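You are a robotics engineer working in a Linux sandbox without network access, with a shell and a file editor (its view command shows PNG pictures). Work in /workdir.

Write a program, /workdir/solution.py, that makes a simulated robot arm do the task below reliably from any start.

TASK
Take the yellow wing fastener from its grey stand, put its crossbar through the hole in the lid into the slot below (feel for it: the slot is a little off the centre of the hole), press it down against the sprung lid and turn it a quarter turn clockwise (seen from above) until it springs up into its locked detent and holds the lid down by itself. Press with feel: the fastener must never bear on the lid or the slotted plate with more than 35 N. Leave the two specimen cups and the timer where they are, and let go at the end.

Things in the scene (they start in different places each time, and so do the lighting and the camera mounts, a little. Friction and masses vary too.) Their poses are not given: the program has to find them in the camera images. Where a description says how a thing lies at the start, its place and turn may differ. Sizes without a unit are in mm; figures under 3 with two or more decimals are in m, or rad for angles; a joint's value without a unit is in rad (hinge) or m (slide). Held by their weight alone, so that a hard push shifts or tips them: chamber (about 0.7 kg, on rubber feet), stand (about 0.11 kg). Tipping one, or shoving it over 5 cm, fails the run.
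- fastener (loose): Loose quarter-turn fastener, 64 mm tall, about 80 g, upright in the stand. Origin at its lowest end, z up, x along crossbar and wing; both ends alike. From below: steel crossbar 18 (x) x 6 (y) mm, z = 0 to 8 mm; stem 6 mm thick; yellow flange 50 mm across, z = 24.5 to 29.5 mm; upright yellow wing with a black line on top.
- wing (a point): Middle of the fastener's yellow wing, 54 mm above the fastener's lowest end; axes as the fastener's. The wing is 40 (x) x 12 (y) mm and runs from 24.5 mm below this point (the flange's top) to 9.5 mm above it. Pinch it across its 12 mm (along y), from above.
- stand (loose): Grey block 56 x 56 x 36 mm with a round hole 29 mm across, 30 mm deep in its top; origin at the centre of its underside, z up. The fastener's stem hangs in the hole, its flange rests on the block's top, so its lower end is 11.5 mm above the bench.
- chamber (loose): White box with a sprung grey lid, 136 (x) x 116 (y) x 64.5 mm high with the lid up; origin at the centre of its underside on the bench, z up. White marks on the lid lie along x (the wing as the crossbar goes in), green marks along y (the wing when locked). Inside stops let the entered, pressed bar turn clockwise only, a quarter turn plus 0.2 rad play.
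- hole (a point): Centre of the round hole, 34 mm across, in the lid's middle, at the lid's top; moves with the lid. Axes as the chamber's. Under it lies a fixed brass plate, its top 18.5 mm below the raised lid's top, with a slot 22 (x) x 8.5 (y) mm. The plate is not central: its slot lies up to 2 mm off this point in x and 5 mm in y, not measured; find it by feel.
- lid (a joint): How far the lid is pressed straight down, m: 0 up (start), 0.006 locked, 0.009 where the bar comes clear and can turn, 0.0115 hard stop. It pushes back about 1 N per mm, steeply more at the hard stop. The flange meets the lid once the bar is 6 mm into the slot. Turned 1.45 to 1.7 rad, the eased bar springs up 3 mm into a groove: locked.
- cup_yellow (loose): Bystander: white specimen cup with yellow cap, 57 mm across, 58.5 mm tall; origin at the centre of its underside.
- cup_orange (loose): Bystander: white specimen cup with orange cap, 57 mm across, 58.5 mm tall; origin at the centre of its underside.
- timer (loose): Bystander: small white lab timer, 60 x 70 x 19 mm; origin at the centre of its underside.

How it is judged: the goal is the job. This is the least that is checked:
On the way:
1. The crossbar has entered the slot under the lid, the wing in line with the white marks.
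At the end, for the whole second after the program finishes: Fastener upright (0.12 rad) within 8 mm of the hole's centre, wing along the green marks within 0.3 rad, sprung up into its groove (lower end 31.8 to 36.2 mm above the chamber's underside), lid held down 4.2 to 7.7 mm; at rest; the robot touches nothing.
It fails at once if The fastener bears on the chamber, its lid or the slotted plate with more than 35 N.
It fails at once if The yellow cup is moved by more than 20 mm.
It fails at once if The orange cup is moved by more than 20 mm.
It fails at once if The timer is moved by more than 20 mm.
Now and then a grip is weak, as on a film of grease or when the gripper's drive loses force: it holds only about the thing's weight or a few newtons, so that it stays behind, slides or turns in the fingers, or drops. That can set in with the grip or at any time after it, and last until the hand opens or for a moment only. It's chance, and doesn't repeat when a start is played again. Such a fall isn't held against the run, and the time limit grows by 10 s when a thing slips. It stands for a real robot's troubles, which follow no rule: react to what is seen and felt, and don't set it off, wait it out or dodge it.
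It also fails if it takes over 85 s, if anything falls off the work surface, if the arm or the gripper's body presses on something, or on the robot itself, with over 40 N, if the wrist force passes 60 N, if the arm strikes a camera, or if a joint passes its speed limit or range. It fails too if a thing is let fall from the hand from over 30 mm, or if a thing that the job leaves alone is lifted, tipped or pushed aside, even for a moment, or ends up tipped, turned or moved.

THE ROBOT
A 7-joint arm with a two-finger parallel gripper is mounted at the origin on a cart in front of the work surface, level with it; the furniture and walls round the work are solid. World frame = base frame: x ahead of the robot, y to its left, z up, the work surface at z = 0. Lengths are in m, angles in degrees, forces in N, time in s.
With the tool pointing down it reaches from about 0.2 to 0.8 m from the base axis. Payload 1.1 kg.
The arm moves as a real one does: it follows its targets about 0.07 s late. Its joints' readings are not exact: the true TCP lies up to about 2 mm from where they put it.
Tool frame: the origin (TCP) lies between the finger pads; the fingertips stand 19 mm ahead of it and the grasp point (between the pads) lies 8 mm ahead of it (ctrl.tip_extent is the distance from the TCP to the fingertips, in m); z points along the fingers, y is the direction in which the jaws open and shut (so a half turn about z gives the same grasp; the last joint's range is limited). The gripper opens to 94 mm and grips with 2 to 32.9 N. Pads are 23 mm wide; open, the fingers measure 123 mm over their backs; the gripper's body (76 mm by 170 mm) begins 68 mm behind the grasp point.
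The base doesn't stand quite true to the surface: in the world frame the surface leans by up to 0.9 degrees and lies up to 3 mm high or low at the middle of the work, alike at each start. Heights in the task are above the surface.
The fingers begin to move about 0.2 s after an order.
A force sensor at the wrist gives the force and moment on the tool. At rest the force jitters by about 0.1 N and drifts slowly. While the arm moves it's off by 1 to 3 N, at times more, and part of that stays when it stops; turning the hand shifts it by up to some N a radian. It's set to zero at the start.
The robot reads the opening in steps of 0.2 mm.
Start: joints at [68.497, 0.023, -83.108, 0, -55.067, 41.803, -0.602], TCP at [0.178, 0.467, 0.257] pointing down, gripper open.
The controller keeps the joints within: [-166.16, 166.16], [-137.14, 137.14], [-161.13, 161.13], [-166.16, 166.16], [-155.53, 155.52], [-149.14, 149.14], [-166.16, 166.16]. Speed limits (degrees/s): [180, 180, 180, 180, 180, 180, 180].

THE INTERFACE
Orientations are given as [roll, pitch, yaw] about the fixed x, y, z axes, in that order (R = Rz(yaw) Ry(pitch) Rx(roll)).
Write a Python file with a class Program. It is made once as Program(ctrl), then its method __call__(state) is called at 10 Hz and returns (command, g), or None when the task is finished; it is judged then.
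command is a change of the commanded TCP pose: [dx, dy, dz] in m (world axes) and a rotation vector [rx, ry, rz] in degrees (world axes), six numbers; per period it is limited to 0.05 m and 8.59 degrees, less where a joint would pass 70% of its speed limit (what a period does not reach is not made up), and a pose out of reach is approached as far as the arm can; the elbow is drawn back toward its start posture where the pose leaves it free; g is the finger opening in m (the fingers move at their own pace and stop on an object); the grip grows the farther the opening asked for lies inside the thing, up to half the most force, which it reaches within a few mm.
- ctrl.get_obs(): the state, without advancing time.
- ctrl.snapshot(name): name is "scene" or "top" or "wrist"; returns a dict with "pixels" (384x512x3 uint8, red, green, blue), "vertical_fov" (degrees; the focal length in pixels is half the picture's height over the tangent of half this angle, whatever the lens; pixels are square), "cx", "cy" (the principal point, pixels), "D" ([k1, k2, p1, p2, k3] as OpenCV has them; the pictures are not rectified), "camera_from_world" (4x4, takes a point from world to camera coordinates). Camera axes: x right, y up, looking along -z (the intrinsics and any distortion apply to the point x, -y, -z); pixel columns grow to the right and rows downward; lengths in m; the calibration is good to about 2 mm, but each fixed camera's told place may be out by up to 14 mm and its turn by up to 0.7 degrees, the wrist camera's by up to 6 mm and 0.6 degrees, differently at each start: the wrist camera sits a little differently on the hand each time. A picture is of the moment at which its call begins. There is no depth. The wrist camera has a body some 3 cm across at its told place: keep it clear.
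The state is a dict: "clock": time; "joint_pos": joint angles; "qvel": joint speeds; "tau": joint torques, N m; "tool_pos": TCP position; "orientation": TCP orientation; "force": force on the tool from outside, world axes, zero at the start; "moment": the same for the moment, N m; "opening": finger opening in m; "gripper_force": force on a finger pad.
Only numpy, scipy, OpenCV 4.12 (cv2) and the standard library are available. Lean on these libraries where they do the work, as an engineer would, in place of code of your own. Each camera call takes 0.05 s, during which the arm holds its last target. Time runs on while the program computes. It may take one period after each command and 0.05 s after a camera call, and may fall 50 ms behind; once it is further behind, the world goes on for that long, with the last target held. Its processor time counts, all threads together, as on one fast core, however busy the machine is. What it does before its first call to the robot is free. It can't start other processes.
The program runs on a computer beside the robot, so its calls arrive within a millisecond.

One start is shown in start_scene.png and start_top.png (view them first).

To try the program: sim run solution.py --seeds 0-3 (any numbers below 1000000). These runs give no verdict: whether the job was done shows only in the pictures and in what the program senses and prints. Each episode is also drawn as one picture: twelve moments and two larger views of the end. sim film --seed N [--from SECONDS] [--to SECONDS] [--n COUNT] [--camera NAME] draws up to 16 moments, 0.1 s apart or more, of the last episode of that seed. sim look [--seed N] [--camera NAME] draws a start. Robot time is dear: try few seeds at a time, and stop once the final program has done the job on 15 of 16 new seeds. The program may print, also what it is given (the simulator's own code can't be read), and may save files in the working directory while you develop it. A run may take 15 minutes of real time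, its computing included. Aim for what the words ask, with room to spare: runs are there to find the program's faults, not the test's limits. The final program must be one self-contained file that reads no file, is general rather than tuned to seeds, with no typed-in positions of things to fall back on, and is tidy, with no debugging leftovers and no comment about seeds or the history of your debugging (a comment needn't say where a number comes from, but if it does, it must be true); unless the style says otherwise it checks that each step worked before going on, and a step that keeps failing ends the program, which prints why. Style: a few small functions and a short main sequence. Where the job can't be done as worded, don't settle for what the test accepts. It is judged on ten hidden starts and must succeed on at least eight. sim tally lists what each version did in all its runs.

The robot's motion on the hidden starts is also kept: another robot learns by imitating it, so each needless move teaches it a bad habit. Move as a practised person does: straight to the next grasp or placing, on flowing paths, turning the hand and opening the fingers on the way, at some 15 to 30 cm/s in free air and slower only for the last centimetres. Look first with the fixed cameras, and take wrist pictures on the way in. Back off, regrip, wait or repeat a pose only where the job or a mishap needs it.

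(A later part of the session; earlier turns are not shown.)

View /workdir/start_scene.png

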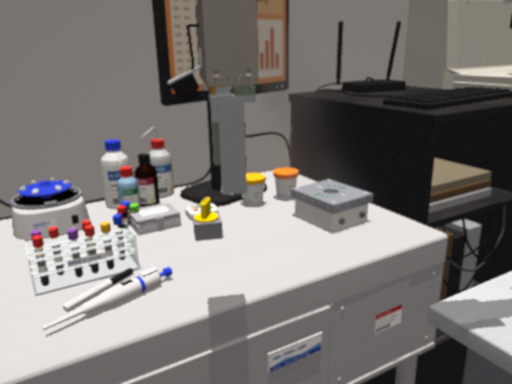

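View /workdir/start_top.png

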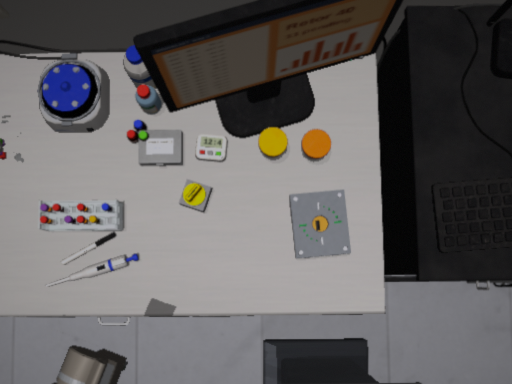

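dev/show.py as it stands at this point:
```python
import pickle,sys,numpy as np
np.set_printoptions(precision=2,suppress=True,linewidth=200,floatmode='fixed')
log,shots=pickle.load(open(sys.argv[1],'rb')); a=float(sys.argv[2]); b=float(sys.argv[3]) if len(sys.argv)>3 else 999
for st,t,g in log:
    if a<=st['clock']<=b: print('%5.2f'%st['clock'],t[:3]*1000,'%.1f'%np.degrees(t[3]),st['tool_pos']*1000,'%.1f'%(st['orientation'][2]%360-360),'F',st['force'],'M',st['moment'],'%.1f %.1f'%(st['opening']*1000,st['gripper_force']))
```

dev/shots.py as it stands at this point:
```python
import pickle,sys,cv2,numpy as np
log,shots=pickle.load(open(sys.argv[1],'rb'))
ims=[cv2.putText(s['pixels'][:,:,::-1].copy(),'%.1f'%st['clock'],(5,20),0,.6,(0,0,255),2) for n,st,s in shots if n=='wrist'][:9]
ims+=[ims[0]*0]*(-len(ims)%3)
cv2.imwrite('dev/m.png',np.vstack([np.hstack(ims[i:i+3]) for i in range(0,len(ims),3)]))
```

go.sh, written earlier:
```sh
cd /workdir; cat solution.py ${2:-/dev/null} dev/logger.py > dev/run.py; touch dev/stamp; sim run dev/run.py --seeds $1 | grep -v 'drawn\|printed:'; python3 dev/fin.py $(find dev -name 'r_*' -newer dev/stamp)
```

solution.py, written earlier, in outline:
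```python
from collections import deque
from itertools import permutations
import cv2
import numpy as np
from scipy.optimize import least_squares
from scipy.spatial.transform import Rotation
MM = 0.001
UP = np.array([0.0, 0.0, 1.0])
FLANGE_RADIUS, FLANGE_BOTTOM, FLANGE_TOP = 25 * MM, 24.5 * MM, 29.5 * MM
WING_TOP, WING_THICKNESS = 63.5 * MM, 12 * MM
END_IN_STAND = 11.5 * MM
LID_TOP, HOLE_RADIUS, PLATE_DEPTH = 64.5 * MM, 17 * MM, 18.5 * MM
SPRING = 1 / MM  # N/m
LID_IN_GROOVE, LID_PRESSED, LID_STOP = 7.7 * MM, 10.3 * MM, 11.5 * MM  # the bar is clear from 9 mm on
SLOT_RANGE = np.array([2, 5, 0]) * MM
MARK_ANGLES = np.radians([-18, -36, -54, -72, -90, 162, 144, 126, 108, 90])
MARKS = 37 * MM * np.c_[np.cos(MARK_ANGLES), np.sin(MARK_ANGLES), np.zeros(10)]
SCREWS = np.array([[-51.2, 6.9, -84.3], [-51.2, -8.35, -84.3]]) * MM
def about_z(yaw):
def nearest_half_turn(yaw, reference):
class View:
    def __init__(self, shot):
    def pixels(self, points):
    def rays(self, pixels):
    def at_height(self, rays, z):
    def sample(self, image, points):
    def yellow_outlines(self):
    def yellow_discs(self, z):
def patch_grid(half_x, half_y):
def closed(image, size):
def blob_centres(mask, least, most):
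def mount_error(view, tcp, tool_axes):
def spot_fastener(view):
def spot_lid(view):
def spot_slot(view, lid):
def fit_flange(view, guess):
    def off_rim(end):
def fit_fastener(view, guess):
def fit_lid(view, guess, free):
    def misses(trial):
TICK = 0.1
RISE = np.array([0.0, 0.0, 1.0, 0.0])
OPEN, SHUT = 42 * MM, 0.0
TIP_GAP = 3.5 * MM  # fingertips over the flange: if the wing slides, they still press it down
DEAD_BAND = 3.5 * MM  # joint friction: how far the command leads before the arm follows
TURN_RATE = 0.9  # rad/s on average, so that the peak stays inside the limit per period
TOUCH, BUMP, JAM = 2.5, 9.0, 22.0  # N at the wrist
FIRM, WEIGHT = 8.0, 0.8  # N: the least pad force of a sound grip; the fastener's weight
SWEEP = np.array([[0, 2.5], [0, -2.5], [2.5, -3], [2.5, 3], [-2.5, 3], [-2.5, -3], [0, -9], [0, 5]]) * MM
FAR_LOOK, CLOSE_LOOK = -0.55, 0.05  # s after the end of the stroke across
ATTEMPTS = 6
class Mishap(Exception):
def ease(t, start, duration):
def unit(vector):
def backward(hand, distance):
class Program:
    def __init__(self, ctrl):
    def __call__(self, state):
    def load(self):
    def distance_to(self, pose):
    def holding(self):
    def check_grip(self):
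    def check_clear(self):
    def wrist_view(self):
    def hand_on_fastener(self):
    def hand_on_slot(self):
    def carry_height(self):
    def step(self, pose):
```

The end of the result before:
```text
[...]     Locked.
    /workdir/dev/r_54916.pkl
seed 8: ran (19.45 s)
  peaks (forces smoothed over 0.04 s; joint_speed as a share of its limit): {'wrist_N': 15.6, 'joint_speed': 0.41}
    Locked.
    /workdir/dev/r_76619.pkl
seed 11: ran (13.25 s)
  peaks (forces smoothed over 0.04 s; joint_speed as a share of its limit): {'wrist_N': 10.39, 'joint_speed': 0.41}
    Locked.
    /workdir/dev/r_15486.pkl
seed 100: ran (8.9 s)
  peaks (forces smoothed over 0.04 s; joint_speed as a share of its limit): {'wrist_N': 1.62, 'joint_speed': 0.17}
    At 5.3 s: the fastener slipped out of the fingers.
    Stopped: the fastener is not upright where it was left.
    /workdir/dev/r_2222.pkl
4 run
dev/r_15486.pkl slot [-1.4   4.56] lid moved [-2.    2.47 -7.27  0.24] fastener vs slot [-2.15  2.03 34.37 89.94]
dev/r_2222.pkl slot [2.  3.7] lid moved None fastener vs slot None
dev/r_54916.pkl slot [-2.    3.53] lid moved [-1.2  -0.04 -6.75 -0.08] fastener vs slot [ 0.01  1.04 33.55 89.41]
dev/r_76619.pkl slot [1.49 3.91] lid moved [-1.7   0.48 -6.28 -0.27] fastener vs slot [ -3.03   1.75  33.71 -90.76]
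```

```bash
cd /workdir; python3 dev/show.py dev/r_15486.pkl 5.7 8.2 | cut -c1-130; echo; python3 dev/show.py dev/r_54916.pkl 5.6 10.8 | cut -c1-130; bash dev/go.sh 200-207
```

```text
 5.75 [558.49  41.73 108.95] -199.2 [558.18  41.71 120.32] -199.3 F [-0.67 -0.62 -0.11] M [ 0.00  0.02 -0.00] 11.9 16.4
 5.85 [558.80  41.49 107.72] -199.2 [558.54  41.75 113.83] -199.2 F [-0.21 -0.82 -0.45] M [ 0.01  0.01 -0.00] 11.9 16.4
 5.95 [559.01  41.33 107.72] -199.2 [558.25  41.72 109.29] -199.2 F [ 0.07 -0.04 -0.70] M [ 0.01  0.02 -0.00] 11.9 16.4
 6.05 [559.04  41.31 107.72] -199.2 [558.63  41.75 108.21] -199.2 F [-0.15  0.20 -0.44] M [ 0.01  0.01 -0.01] 11.9 16.4
 6.15 [559.04  41.31 106.22] -199.2 [558.70  41.76 108.11] -199.2 F [-0.19  0.36 -0.16] M [ 0.01  0.01 -0.01] 11.9 16.4
 6.25 [559.04  41.31 104.72] -199.2 [559.10  41.76 108.11] -199.2 F [-0.28  0.06  0.35] M [0.01 0.02 0.00] 12.5 0.1
 6.35 [559.04  41.31 103.22] -199.2 [559.87  41.83 107.36] -199.2 F [-0.45 -0.31  0.04] M [-0.00  0.01 -0.01] 12.5 0.0
 6.45 [559.04  41.31 101.72] -199.2 [559.99  41.86 105.93] -199.2 F [-0.62  0.51  1.99] M [0.04 0.03 0.01] 11.9 16.4
 6.55 [559.04  41.31 100.33] -199.2 [559.99  41.85 104.42] -199.2 F [-0.54  1.21  3.55] M [ 0.07  0.07 -0.00] 11.9 16.4
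 6.65 [559.04  41.31  99.07] -199.2 [559.98  41.87 103.04] -199.2 F [-0.68  1.68  4.78] M [ 0.12  0.10 -0.02] 11.9 16.5
 6.75 [559.04  41.31  98.33] -199.2 [559.96  41.87 101.73] -199.2 F [-0.88  1.70  6.12] M [ 0.14  0.12 -0.01] 11.9 16.5
 6.85 [559.04  41.31  97.63] -199.2 [559.97  41.88 100.80] -199.2 F [-0.99  1.77  6.48] M [ 0.14  0.17 -0.01] 11.9 16.5
 6.95 [559.04  41.31  96.93] -199.2 [559.96  41.89 100.26] -199.2 F [-1.00  1.71  7.06] M [ 0.15  0.22 -0.01] 11.9 16.5
 7.05 [559.04  41.31  96.23] -199.2 [559.97  41.87  99.73] -199.2 F [-1.59  1.92  7.82] M [ 0.14  0.26 -0.00] 11.9 16.5
 7.15 [559.04  41.31  95.53] -199.2 [559.96  41.88  99.17] -199.2 F [-1.67  1.84  8.49] M [ 0.13  0.30 -0.01] 11.9 16.5
 7.25 [559.04  41.31  94.83] -199.2 [559.96  41.89  98.61] -199.2 F [-1.85  1.87  9.07] M [ 0.14  0.34 -0.00] 11.9 16.5
 7.35 [559.04  41.31  94.13] -199.2 [559.96  41.88  98.06] -199.2 F [-2.11  1.69  9.28] M [ 0.14  0.37 -0.01] 11.9 16.5
 7.45 [559.04  41.31  94.13] -199.8 [559.96  41.88  97.50] -199.2 F [-2.38  1.57 10.30] M [0.16 0.41 0.00] 11.9 16.5
 7.55 [559.04  41.31  94.64] -201.5 [559.97  41.88  97.11] -199.3 F [-2.35  1.08 10.52] M [0.10 0.37 0.02] 11.9 16.5
 7.65 [559.04  41.31  95.88] -204.4 [560.28  41.86  97.15] -200.3 F [-1.04  0.28 10.36] M [-0.10  0.26  0.04] 11.9 16.5
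 7.75 [559.04  41.31  97.12] -208.2 [560.44  41.85  97.20] -202.5 F [-0.25 -0.16 10.45] M [-0.13  0.10  0.06] 11.9 16.5
 7.85 [559.04  41.31  97.63] -213.1 [560.47  41.85  97.22] -205.7 F [ 0.11 -0.04 10.29] M [-0.13  0.05  0.05] 11.9 16.5
 7.95 [559.04  41.31  97.63] -218.7 [560.50  41.85  97.21] -209.9 F [-1.09  0.94 10.29] M [-0.16  0.03  0.05] 11.9 16.5
 8.05 [559.04  41.31  97.63] -225.0 [560.49  41.83  97.21] -215.0 F [-0.69 -0.91  9.72] M [-0.18  0.02  0.06] 11.9 16.5
 8.15 [559.04  41.31  97.63] -231.8 [560.49  41.85  97.21] -220.9 F [1.47 0.57 9.28] M [-0.20 -0.02  0.06] 11.9 16.5

 5.65 [400.35 189.40 100.18] -188.8 [400.49 189.73 103.33] -188.8 F [ 0.59 -0.79 -1.16] M [-0.05 -0.04  0.02] 11.9 16.4
 5.75 [400.35 189.40  98.68] -188.8 [400.51 189.74 101.86] -188.8 F [ 1.24 -0.31 -0.61] M [-0.03 -0.06  0.02] 11.9 16.4
 5.85 [400.35 189.40  97.36] -188.8 [400.55 189.75 100.46] -188.8 F [ 0.68 -1.25  4.21] M [-0.09  0.04  0.01] 11.9 16.4
 5.95 [400.35 189.40  96.66] -188.8 [400.77 189.86 100.30] -188.8 F [-1.16 -1.65  8.37] M [-0.22  0.37  0.03] 11.9 16.4
 6.05 [400.35 189.40  98.16] -188.8 [401.00 189.96 100.19] -188.8 F [-1.51 -1.70 11.45] M [-0.27  0.57  0.03] 11.9 16.4
 6.15 [400.21 189.88  98.76] -188.8 [401.24 190.08 100.20] -188.8 F [-1.34 -1.47 11.93] M [-0.19  0.48  0.03] 11.9 16.4
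 6.25 [399.97 190.75  99.36] -188.8 [401.23 190.07 100.20] -188.8 F [-1.22 -1.47 11.83] M [-0.20  0.48  0.03] 11.9 16.4
 6.35 [399.73 191.62  99.96] -188.8 [401.23 190.07 100.21] -188.8 F [-1.23 -1.54 11.87] M [-0.21  0.48  0.04] 11.9 16.4
 6.45 [399.49 192.49 100.56] -188.8 [401.23 190.09 100.21] -188.8 F [-1.31 -1.48 11.75] M [-0.19  0.48  0.04] 11.9 16.4
 6.55 [399.27 193.36 101.16] -188.8 [401.18 190.06 100.21] -189.0 F [-0.74 -1.21 11.49] M [-0.14  0.34  0.05] 11.9 16.4
 6.65 [399.07 194.24 101.72] -188.8 [401.15 190.04 100.22] -189.1 F [ 0.29 -0.87 11.20] M [-0.09  0.18  0.04] 11.9 16.4
 6.75 [398.90 195.12 102.20] -188.8 [401.10 190.03 100.22] -189.2 F [ 0.89 -1.04 10.82] M [-0.02  0.01  0.04] 11.9 16.4
 6.85 [398.83 195.62 102.61] -188.8 [400.94 190.26 100.25] -189.2 F [ 2.85 -2.66 10.45] M [-0.46 -0.35  0.04] 11.9 16.4
 6.95 [398.84 196.11 102.97] -188.8 [400.71 190.79 100.31] -189.3 F [ 2.65 -2.84 10.25] M [-0.51 -0.38  0.04] 11.9 16.4
 7.05 [399.03 196.58 102.97] -188.8 [400.47 191.25 100.45] -189.3 F [ 2.11 -1.95  7.17] M [-0.31 -0.30  0.03] 11.9 16.4
 7.15 [399.01 196.08 102.97] -188.8 [400.18 191.65 100.52] -189.3 F [ 1.61 -1.43  5.43] M [-0.22 -0.26  0.01] 11.9 16.4
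 7.25 [399.00 195.58 102.97] -188.8 [400.05 191.80 100.53] -189.2 F [ 1.72 -1.56  5.11] M [-0.20 -0.25  0.01] 11.9 16.4
 7.35 [398.99 194.68 102.97] -188.8 [400.05 191.79 100.52] -189.2 F [ 1.76 -1.38  4.90] M [-0.20 -0.25  0.00] 11.9 16.4
 7.45 [398.97 193.78 102.97] -188.8 [400.05 191.81 100.52] -189.2 F [ 1.61 -1.50  4.87] M [-0.19 -0.24  0.01] 11.9 16.4
 7.55 [398.96 192.88 102.97] -188.8 [400.05 191.81 100.53] -189.2 F [ 1.56 -1.39  4.86] M [-0.19 -0.24  0.01] 11.9 16.4
 7.65 [398.94 191.98 102.97] -188.8 [400.03 191.82 100.52] -189.1 F [ 1.63 -1.22  4.87] M [-0.15 -0.22  0.02] 11.9 16.4
 7.75 [398.93 191.08 102.97] -188.8 [400.04 191.82 100.53] -189.0 F [ 1.53 -1.02  4.82] M [-0.12 -0.20  0.01] 11.9 16.4
 7.85 [398.92 190.18 102.97] -188.8 [400.03 191.82 100.53] -188.9 F [ 1.40 -1.07  4.69] M [-0.09 -0.18  0.01] 11.9 16.4
 7.95 [398.90 189.28 102.97] -188.8 [400.07 191.76 100.54] -188.8 F [0.88 0.11 4.75] M [ 0.15 -0.05  0.00] 11.9 16.4
 8.05 [398.86 188.78 102.97] -188.8 [400.30 191.15 100.51] -188.7 F [0.59 0.68 4.64] M [0.24 0.08 0.02] 11.9 16.4
 8.15 [399.66 189.56 102.97] -188.8 [400.46 190.33 100.67] -188.8 F [ 0.66 -0.57 -0.61] M [-0.00 -0.04  0.01] 11.9 16.4
 8.25 [399.66 189.56 101.47] -188.8 [399.95 189.73 100.96] -188.8 F [ 0.75  0.12 -0.45] M [-0.00 -0.02  0.03] 11.9 16.4
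 8.35 [399.66 189.56  99.97] -188.8 [399.65 189.60 100.95] -188.8 F [ 0.74 -0.34 -0.79] M [-0.00 -0.03  0.02] 11.9 16.4
 8.45 [399.66 189.56  98.47] -188.8 [399.66 189.59 100.97] -188.8 F [ 0.76 -0.34 -0.68] M [-0.01 -0.04  0.03] 11.9 16.4
 8.55 [399.66 189.56  96.97] -188.8 [399.32 189.43 100.53] -188.8 F [ 0.90 -0.06  1.69] M [ 0.01 -0.06  0.02] 11.9 16.4
 8.65 [399.66 189.56  96.27] -188.8 [399.39 189.46 100.25] -188.8 F [-0.22 -0.83  8.15] M [-0.14  0.28  0.03] 11.9 16.4
 8.75 [399.66 189.56  97.77] -188.8 [399.44 189.48 100.12] -188.8 F [-0.68 -1.34 11.14] M [-0.20  0.43  0.04] 11.9 16.4
 8.85 [399.84 188.67  98.37] -188.8 [399.44 189.49 100.09] -188.8 F [-0.98 -1.52 11.50] M [-0.21  0.44  0.03] 11.9 16.4
 8.95 [400.03 187.79  98.91] -188.8 [399.43 189.49 100.09] -188.8 F [-1.05 -1.19 11.08] M [-0.21  0.43  0.03] 11.9 16.4
 9.05 [400.07 187.30  98.91] -188.8 [399.79 189.19 100.37] -188.8 F [0.09 0.64 4.34] M [0.23 0.12 0.01] 11.9 16.4
 9.15 [400.08 186.80  98.64] -188.8 [399.94 188.35 100.17] -188.8 F [1.06 0.60 2.89] M [ 0.15 -0.08  0.03] 11.9 16.4
 9.25 [400.04 187.19  98.64] -188.8 [400.00 187.58  99.63] -188.8 F [ 3.18 -0.82 -0.34] M [-0.15 -0.60  0.03] 11.9 16.4
 9.35 [400.04 187.19  97.14] -188.8 [400.15 187.20  99.15] -188.8 F [ 3.03 -0.52  0.34] M [-0.09 -0.52  0.03] 11.9 16.4
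 9.45 [400.04 187.19  95.64] -188.8 [400.20 187.23  99.05] -188.8 F [ 2.30 -0.49  0.24] M [-0.08 -0.42  0.03] 11.9 16.4
 9.55 [400.04 187.19  94.14] -188.8 [400.20 187.23  98.08] -188.8 F [ 2.18 -0.67 -0.19] M [-0.08 -0.34  0.02] 11.9 16.4
 9.65 [400.04 187.19  92.64] -188.8 [400.23 187.26  97.19] -188.8 F [ 1.98 -0.66  0.19] M [-0.05 -0.24  0.03] 11.9 16.4
 9.75 [400.04 187.19  91.14] -188.8 [400.22 187.27  96.33] -188.8 F [ 1.22 -0.56 -0.37] M [-0.04 -0.09  0.04] 11.9 16.4
 9.85 [400.04 187.19  89.64] -188.8 [400.30 187.32  94.89] -188.8 F [ 0.90 -0.41 -0.04] M [-0.02 -0.04  0.03] 11.9 16.4
 9.95 [400.04 187.19  88.14] -188.8 [400.35 187.33  92.87] -188.8 F [ 0.07 -0.27  1.62] M [-0.05  0.05  0.01] 11.9 16.4
10.05 [400.04 187.19  86.76] -188.8 [400.37 187.36  91.04] -188.8 F [-0.13 -0.39  3.81] M [-0.10  0.14  0.01] 11.9 16.4
10.15 [400.04 187.19  85.54] -188.8 [400.44 187.38  89.40] -188.8 F [-0.11 -0.59  5.02] M [-0.17  0.18  0.02] 11.9 16.4
10.25 [400.04 187.19  84.73] -188.8 [400.52 187.40  88.03] -188.8 F [-0.50 -1.03  6.05] M [-0.22  0.23  0.01] 11.9 16.4
10.35 [400.04 187.19  84.03] -188.8 [400.52 187.40  87.09] -188.8 F [-0.85 -0.57  7.28] M [-0.24  0.28  0.00] 11.9 16.4
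10.45 [400.04 187.19  83.33] -188.8 [400.62 187.44  86.47] -188.8 F [-0.75 -0.62  7.80] M [-0.29  0.25  0.01] 11.9 16.5
10.55 [400.04 187.19  82.63] -188.8 [400.80 187.51  85.99] -188.8 F [-0.66 -0.84  8.28] M [-0.33  0.24  0.02] 11.9 16.5
10.65 [400.04 187.19  81.93] -188.8 [400.85 187.55  85.43] -188.8 F [-0.79 -0.84  8.65] M [-0.36  0.28  0.00] 11.9 16.5
10.75 [400.04 187.19  81.93] -189.4 [400.94 187.58  84.87] -188.8 F [-0.62 -1.05  9.52] M [-0.38  0.28  0.01] 11.9 16.5
seed 200: ran (13.55 s)
  peaks (forces smoothed over 0.04 s; joint_speed as a share of its limit): {'wrist_N': 9.44, 'joint_speed': 0.41}
    Locked.
    /workdir/dev/r_90890.pkl
seed 201: ran (14.05 s)
  peaks (forces smoothed over 0.04 s; joint_speed as a share of its limit): {'wrist_N': 10.14, 'joint_speed': 0.41}
    Locked.
    /workdir/dev/r_14382.pkl
seed 202: ran (14.35 s)
  peaks (forces smoothed over 0.04 s; joint_speed as a share of its limit): {'wrist_N': 10.26, 'joint_speed': 0.41}
    Locked.
    /workdir/dev/r_26697.pkl
seed 203: ran (14.85 s)
  peaks (forces smoothed over 0.04 s; joint_speed as a share of its limit): {'wrist_N': 14.4, 'joint_speed': 0.41}
    Locked.
    /workdir/dev/r_88012.pkl
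seed 204: ran (14.15 s)
  peaks (forces smoothed over 0.04 s; joint_speed as a share of its limit): {'wrist_N': 9.82, 'joint_speed': 0.41}
    Locked.
    /workdir/dev/r_19871.pkl
seed 205: ran (14.25 s)
  peaks (forces smoothed over 0.04 s; joint_speed as a share of its limit): {'wrist_N': 10.26, 'joint_speed': 0.41}
    Locked.
    /workdir/dev/r_31323.pkl
seed 206: ran (93.15 s)
  peaks (forces smoothed over 0.04 s; joint_speed as a share of its limit): {'wrist_N': 18.69, 'joint_speed': 0.41}
    At 27.6 s: the bar does not find the slot.
    At 57.5 s: the bar does not find the slot.
    Stopped: the fastener is not upright where it was left.
    /workdir/dev/r_67678.pkl
seed 207: ran (14.35 s)
  peaks (forces smoothed over 0.04 s; joint_speed as a share of its limit): {'wrist_N': 10.79, 'joint_speed': 0.41}
    Locked.
    /workdir/dev/r_15770.pkl
8 run
dev/r_15770.pkl slot [1.26 3.86] lid moved [-0.36 -1.34 -5.98 -0.13] fastener vs slot [  0.06   0.07  34.63 -90.97]
dev/r_88012.pkl slot [-2.    4.71] lid moved [-1.4  -0.31 -6.11  0.04] fastener vs slot [-1.88  0.51 34.95 89.35]
dev/r_26697.pkl slot [-0.84  3.7 ] lid moved [-1.45  0.25 -5.6  -0.09] fastener vs slot [ -1.04   0.9   34.48 -90.84]
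dev/r_67678.pkl slot [2.   3.38] lid moved None fastener vs slot None
dev/r_19871.pkl slot [-2.    3.16] lid moved [ 0.2   0.73 -6.39 -0.19] fastener vs slot [ 0.19  1.61 33.51 89.12]
dev/r_31323.pkl slot [-1.46  3.53] lid moved [-1.69  0.08 -6.72 -0.02] fastener vs slot [-0.42  0.12 33.59 89.02]
dev/r_90890.pkl slot [0.13 3.63] lid moved [-0.47 -0.47 -5.8   0.13] fastener vs slot [-0.07  0.42 34.28 90.81]
dev/r_14382.pkl slot [0.86 3.89] lid moved [-1.72  0.48 -6.27 -0.03] fastener vs slot [ -1.11   1.47  33.72 -90.71]
```

```bash
cd /workdir; python3 dev/show.py dev/r_67678.pkl 5.2 28 | cut -c1-130 | awk 'NR<25||NR%5==0'; python3 dev/shots.py dev/r_67678.pkl; cp dev/m.png dev/m2.png; sim film --seed 206 --from 55 --to 93 --n 16 --camera wrist
```

View /workdir/dev/m2.png

```text
 5.20 [646.68  91.74 142.91] -147.1 [633.01 111.54 150.53] -148.9 F [ 1.39  0.44 -0.93] M [ 0.00  0.01 -0.01] 11.9 16.4
 5.30 [651.14  85.13 139.36] -146.4 [641.39  99.16 150.22] -147.7 F [ 0.44 -1.30 -1.62] M [-0.02 -0.00  0.02] 11.9 16.4
 5.40 [653.29  81.95 133.25] -146.0 [647.77  90.11 148.70] -146.8 F [-0.06  0.19 -0.67] M [-0.01 -0.00  0.00] 11.9 16.4
 5.50 [653.49  81.66 125.72] -146.0 [651.76  84.41 142.96] -146.3 F [ 0.39 -0.85 -0.12] M [-0.03 -0.02  0.00] 11.9 16.4
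 5.60 [653.68  81.37 118.20] -146.0 [654.24  82.20 135.99] -146.1 F [ 0.31 -0.10 -1.40] M [ 0.00  0.02 -0.00] 11.9 16.4
 5.75 [654.17  80.63 112.10] -146.0 [655.95  82.25 127.98] -146.0 F [-0.01 -0.54 -0.18] M [-0.01  0.02  0.01] 11.9 16.4
 5.85 [654.74  79.79 108.58] -146.0 [655.34  82.16 119.56] -145.9 F [ 0.84  0.67 -0.58] M [ 0.00  0.02 -0.00] 11.9 16.4
 5.95 [655.10  79.24 108.00] -146.0 [654.65  81.17 112.27] -146.0 F [-0.20  0.37 -1.11] M [ 0.00  0.03 -0.02] 11.9 16.4
 6.05 [655.15  79.16 108.00] -146.0 [654.86  80.03 108.98] -146.0 F [-0.26  0.05 -1.36] M [ 0.00  0.01 -0.00] 11.9 16.4
 6.15 [655.15  79.16 106.50] -146.0 [655.23  79.48 108.66] -146.0 F [ 0.20  0.05 -0.88] M [-0.00  0.00  0.00] 11.9 16.4
 6.25 [655.15  79.16 105.00] -146.0 [655.57  79.46 108.66] -146.0 F [-0.35  0.32 -0.67] M [-0.00  0.02  0.01] 11.9 16.4
 6.35 [655.15  79.16 103.50] -146.0 [656.00  79.52 107.93] -146.0 F [ 0.18  0.36 -0.51] M [-0.01  0.02 -0.01] 11.9 16.4
 6.45 [655.15  79.16 102.80] -146.0 [656.19  79.57 107.08] -146.0 F [-0.92  1.27  6.99] M [ 0.15  0.32 -0.01] 11.9 16.4
 6.55 [655.15  79.16 102.10] -146.0 [656.52  79.62 107.10] -146.0 F [-1.54  1.01  7.76] M [ 0.19  0.41 -0.01] 11.9 16.4
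 6.65 [655.15  79.16 101.40] -146.0 [656.76  79.65 107.12] -146.0 F [-1.75  0.84  8.21] M [ 0.16  0.45 -0.01] 11.9 16.4
 6.75 [655.15  79.16 102.90] -146.0 [657.09  79.69 107.06] -146.0 F [-1.76  0.88 11.52] M [ 0.19  0.53 -0.01] 11.9 16.4
 6.85 [654.33  79.53 103.50] -146.0 [657.18  79.71 107.05] -146.0 F [-1.84  1.16 11.63] M [ 0.21  0.55 -0.00] 11.9 16.4
 6.95 [653.51  79.90 104.10] -146.0 [657.17  79.69 107.04] -146.0 F [-2.07  1.09 11.64] M [ 0.21  0.56 -0.01] 11.9 16.4
 7.05 [652.69  80.28 104.70] -146.0 [657.04  79.70 106.94] -146.0 F [-2.07  1.59 16.60] M [ 0.29  0.63 -0.01] 11.9 16.5
 7.15 [651.89  80.68 105.30] -146.0 [656.93  79.68 106.88] -146.0 F [-2.51  1.95 19.11] M [ 0.34  0.64 -0.02] 11.9 16.5
 7.25 [651.45  80.92 105.90] -146.0 [656.56  79.64 106.90] -146.0 F [-1.65  1.55 16.32] M [ 0.25  0.46 -0.01] 11.9 16.5
 7.35 [651.04  81.20 106.50] -146.0 [656.26  79.57 106.93] -146.0 F [-0.64  1.03 14.38] M [ 0.16  0.24 -0.03] 11.9 16.4
 7.45 [650.63  81.49 107.10] -146.0 [656.11  79.53 106.96] -146.1 F [ 0.08  0.89 12.84] M [ 0.10  0.06 -0.02] 11.9 16.4
 7.55 [649.92  82.04 107.70] -146.0 [655.98  79.51 106.99] -146.1 F [ 0.83  0.47 10.87] M [ 0.06 -0.14 -0.01] 11.9 16.4
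 7.65 [649.23  82.62 107.90] -146.0 [655.84  79.49 107.06] -146.1 F [1.72 0.56 8.90] M [ 0.07 -0.35  0.00] 11.9 16.4
 8.15 [647.72  85.07 108.01] -146.0 [654.56  79.35 107.09] -146.3 F [1.96 0.34 8.21] M [ 0.07 -0.41  0.01] 11.9 16.4
 8.65 [647.78  87.86 108.19] -146.0 [653.55  80.96 107.10] -146.5 F [ 1.89 -0.15  8.78] M [-0.05 -0.33 -0.00] 11.9 16.4
 9.15 [649.87  84.81 109.34] -146.0 [653.46  81.61 107.11] -146.5 F [1.61 0.15 9.04] M [-0.08 -0.30 -0.02] 11.9 16.4
 9.65 [651.29  81.98 109.59] -146.0 [651.02  81.39 107.22] -146.2 F [-0.37  0.36 -0.03] M [ 0.00  0.03 -0.03] 11.9 16.4
10.15 [651.29  81.98 103.06] -146.0 [651.18  81.44 107.09] -146.1 F [-1.59  1.06  8.41] M [ 0.17  0.46 -0.01] 11.9 16.5
10.65 [652.99  80.29 104.93] -146.0 [652.79  81.60 107.11] -146.0 F [-1.37  0.30  5.40] M [ 0.05  0.38 -0.02] 11.9 16.4
11.15 [654.56  77.86 104.93] -146.0 [653.90  81.72 107.05] -145.8 F [-1.30  0.53  5.61] M [ 0.03  0.35 -0.00] 11.9 16.4
11.65 [655.83  75.25 104.93] -146.0 [655.27  79.85 107.08] -145.7 F [-0.75  1.57  5.55] M [ 0.26  0.16 -0.02] 11.9 16.5
12.15 [656.84  72.97 104.93] -146.0 [656.24  77.63 107.07] -145.7 F [-0.06  1.49  5.33] M [ 0.28  0.06 -0.01] 11.9 16.4
12.65 [659.01  74.19 104.93] -146.0 [657.51  76.95 107.11] -145.7 F [-1.65  0.87  6.25] M [ 0.10  0.37 -0.02] 11.9 16.4
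13.15 [659.27  76.75 104.93] -146.0 [658.99  77.11 107.17] -145.7 F [-1.51  0.83  6.72] M [ 0.08  0.43 -0.03] 11.9 16.4
13.65 [659.14  77.56 102.45] -146.0 [660.67  77.30 107.04] -146.0 F [-0.83  1.15  4.67] M [ 0.10  0.22 -0.02] 11.9 16.4
14.15 [657.83  78.80 103.75] -146.0 [661.53  77.42 106.99] -146.1 F [-1.60  1.74 11.38] M [ 0.25  0.47 -0.01] 11.9 16.5
14.65 [655.41  81.04 106.75] -146.0 [660.56  78.62 106.87] -146.2 F [ 0.03 -0.55 11.90] M [-0.16  0.07 -0.00] 11.9 16.4
15.15 [653.47  82.62 107.54] -146.0 [659.44  80.14 107.15] -146.2 F [ 1.87 -0.65  7.88] M [-0.15 -0.37  0.00] 11.9 16.4
15.65 [651.38  83.98 107.67] -146.0 [657.71  81.70 107.17] -146.2 F [1.79 0.22 7.71] M [-0.08 -0.33  0.00] 11.9 16.4
16.15 [649.21  84.22 107.67] -146.0 [655.87  83.01 107.32] -146.2 F [1.80 0.01 7.51] M [-0.02 -0.37  0.01] 11.9 16.4
16.65 [647.35  82.57 107.70] -146.0 [653.56  82.74 107.32] -146.2 F [2.22 0.73 7.35] M [ 0.06 -0.42 -0.01] 11.9 16.4
17.15 [646.28  80.33 107.70] -146.0 [651.93  82.55 107.32] -146.1 F [2.00 0.41 7.69] M [ 0.03 -0.41 -0.00] 11.9 16.4
17.65 [646.28  76.64 107.75] -146.0 [651.12  82.45 107.32] -145.8 F [1.90 0.61 7.79] M [ 0.05 -0.39  0.00] 11.9 16.4
18.15 [647.15  73.95 107.75] -146.0 [651.16  79.97 107.22] -145.8 F [1.75 0.66 5.96] M [ 0.02 -0.33  0.00] 11.9 16.4
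18.65 [648.90  72.18 107.75] -146.0 [651.21  78.32 107.17] -145.7 F [0.62 1.57 5.86] M [0.30 0.02 0.00] 11.9 16.4
19.15 [651.09  71.01 107.75] -146.0 [650.81  76.60 107.20] -145.7 F [0.86 0.99 3.90] M [ 0.17 -0.07  0.01] 11.9 16.4
19.65 [653.09  72.19 106.66] -146.0 [652.27  72.01 107.22] -146.0 F [-0.50  0.21  2.55] M [ 0.01  0.18 -0.00] 11.9 16.4
20.15 [654.17  74.44 106.28] -146.0 [653.68  72.14 107.20] -146.1 F [-0.88  0.04  4.19] M [-0.03  0.25  0.01] 11.9 16.4
20.65 [654.58  77.29 106.09] -146.0 [654.82  74.44 107.39] -146.2 F [-0.79 -0.49  5.67] M [-0.19  0.27  0.00] 11.9 16.4
21.15 [656.57  75.79 106.09] -146.0 [656.17  75.47 107.08] -146.2 F [-0.33  0.40  6.50] M [0.10 0.24 0.00] 11.9 16.4
21.65 [658.19  73.89 106.09] -146.0 [657.48  75.62 107.23] -146.1 F [-1.19  0.87  5.29] M [0.08 0.33 0.01] 11.9 16.5
22.15 [659.45  71.28 106.09] -146.0 [658.74  75.72 107.17] -145.8 F [-0.96  0.54  5.62] M [ 0.01  0.31 -0.02] 11.9 16.4
22.65 [660.45  67.72 106.09] -146.0 [659.37  75.18 107.16] -145.6 F [-0.92  0.60  4.61] M [ 0.09  0.28 -0.01] 11.9 16.4
23.15 [659.63  68.02 106.09] -146.0 [660.94  68.34 107.06] -145.9 F [0.05 1.40 4.74] M [ 0.25  0.03 -0.01] 11.9 16.4
23.65 [657.79  71.22 106.61] -146.0 [660.96  68.34 107.04] -146.2 F [0.02 1.15 7.44] M [ 0.16  0.04 -0.01] 11.9 16.4
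24.15 [655.79  74.81 106.61] -146.0 [660.45  68.25 107.09] -146.5 F [2.34 0.70 5.92] M [ 0.06 -0.37 -0.00] 11.9 16.4
24.65 [654.64  77.03 106.61] -146.0 [659.15  70.02 107.11] -146.6 F [ 0.95 -0.96  7.02] M [-0.29 -0.17  0.00] 11.9 16.4
25.15 [653.47  79.24 106.61] -146.0 [658.32  72.26 107.18] -146.6 F [ 1.17 -0.93  6.87] M [-0.30 -0.14  0.00] 11.9 16.4
25.65 [652.26  81.42 106.61] -146.0 [657.17  74.53 107.20] -146.6 F [ 0.95 -1.17  6.88] M [-0.29 -0.18  0.01] 11.9 16.4
26.15 [651.00  83.58 106.61] -146.0 [656.24  76.80 107.30] -146.5 F [ 0.88 -0.65  6.83] M [-0.24 -0.21 -0.00] 11.9 16.4
26.65 [649.66  85.69 106.72] -146.0 [654.72  78.99 107.18] -146.5 F [ 1.19 -0.38  8.41] M [-0.20 -0.21  0.00] 11.9 16.4
27.15 [648.32  87.79 106.72] -146.0 [653.84  81.30 107.41] -146.5 F [ 1.27 -0.40  6.61] M [-0.12 -0.23  0.01] 11.9 16.4
27.65 [649.63  89.29 112.11] -146.0 [651.89  83.28 107.43] -146.5 F [ 0.62 -0.03  3.88] M [-0.06 -0.07 -0.00] 11.9 16.4
picture: /workdir/pics/part_3_206.png
```

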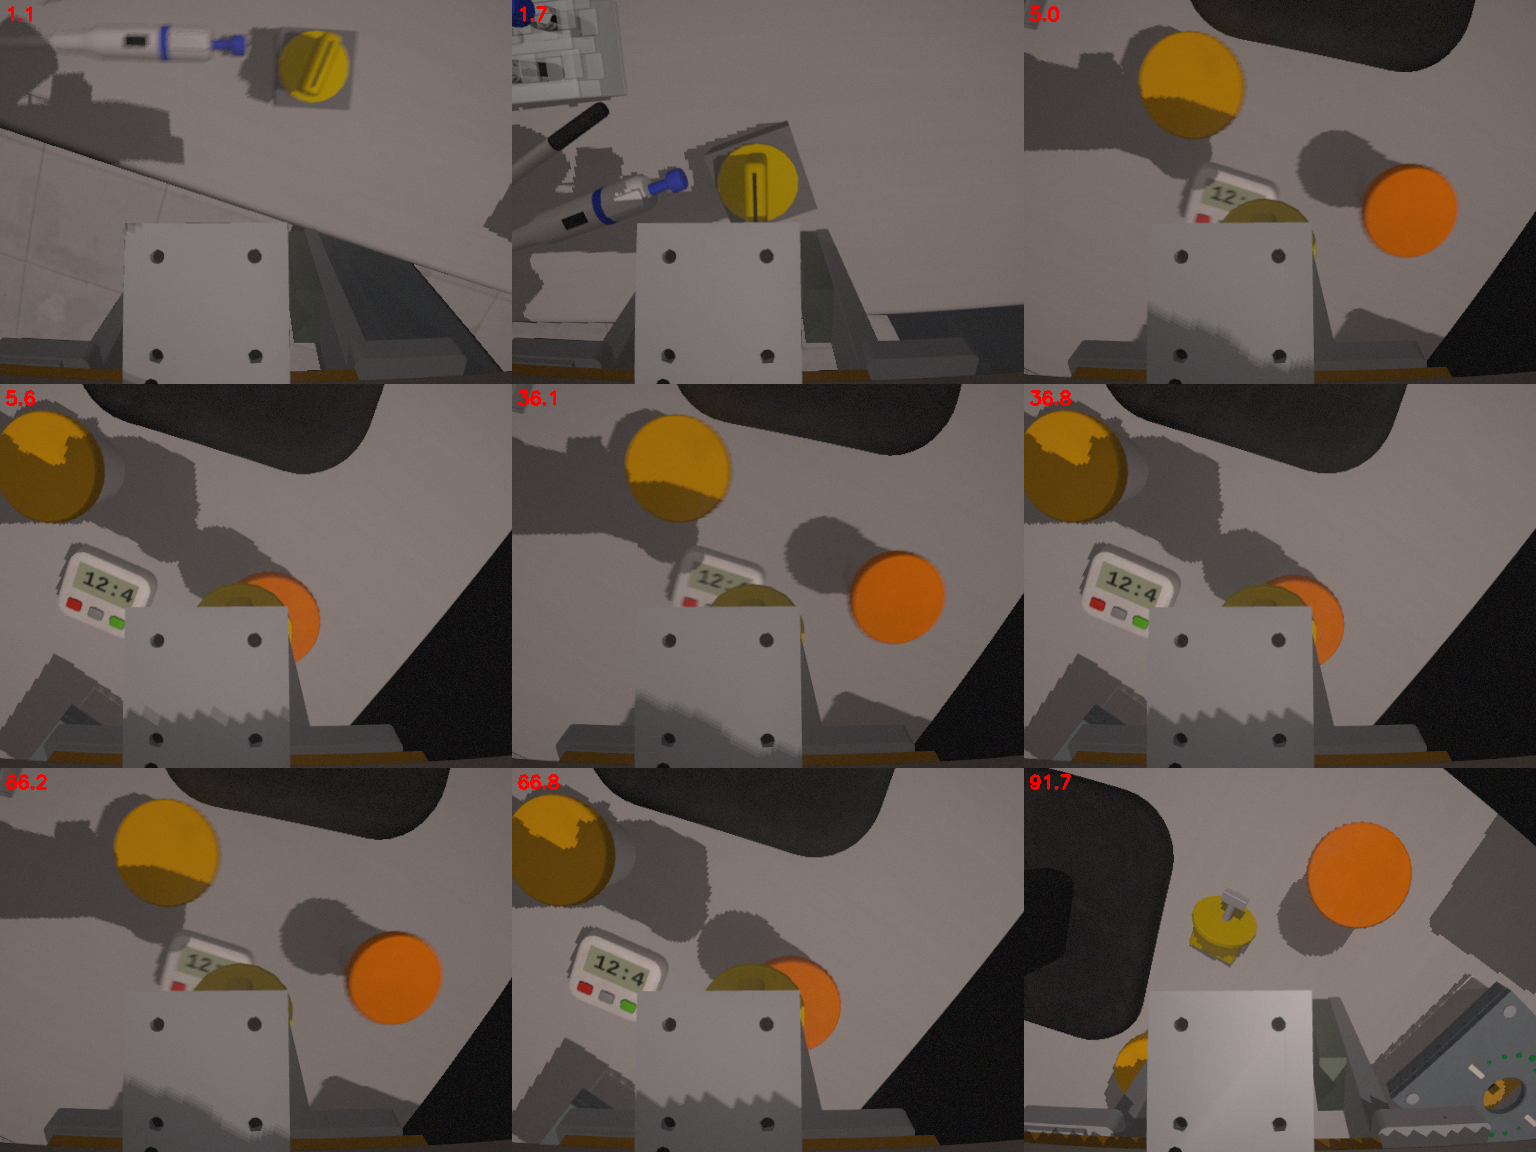

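```bash
cd /workdir; cat > dev/topd.py <<'E'
import sys,pickle,glob; sys.path.insert(0,'.')
import numpy as np
from solution import *
np.set_printoptions(precision=2,suppress=True,linewidth=200)
v=View(pickle.load(open('dev/r_67678.pkl','rb'))[1][0][2])
cv2.imwrite('dev/m.png',cv2.resize(np.hstack([np.uint8(v.rgb[100:320,130:400,::-1]),cv2.cvtColor(np.uint8(np.clip(v.yellow[100:320,130:400],0,1)*255),cv2.COLOR_GRAY2BGR)]),None,fx=3,fy=3))
for c,r in v.yellow_discs(LID_TOP): print(c*1e3,r*1e3)
E
python3 dev/topd.py; sim look --seed 206 --camera top; python3 -c "
import cv2,glob,os;f=max(glob.glob('/workdir/pics/look_*'),key=os.path.getmtime);print(f,cv2.imread(f).shape)"
```

View /workdir/dev/m.png

```text
[419.76  93.41  64.5 ] 14.024189949035645
[426.03 398.98  64.5 ] 24.072399139404297
[648.65  69.22  64.5 ] 18.061668395996094
[649.62 216.81  64.5 ] 31.4849967956543
picture: /workdir/pics/look_4.png
/workdir/pics/look_4.png (384, 512, 3)
```

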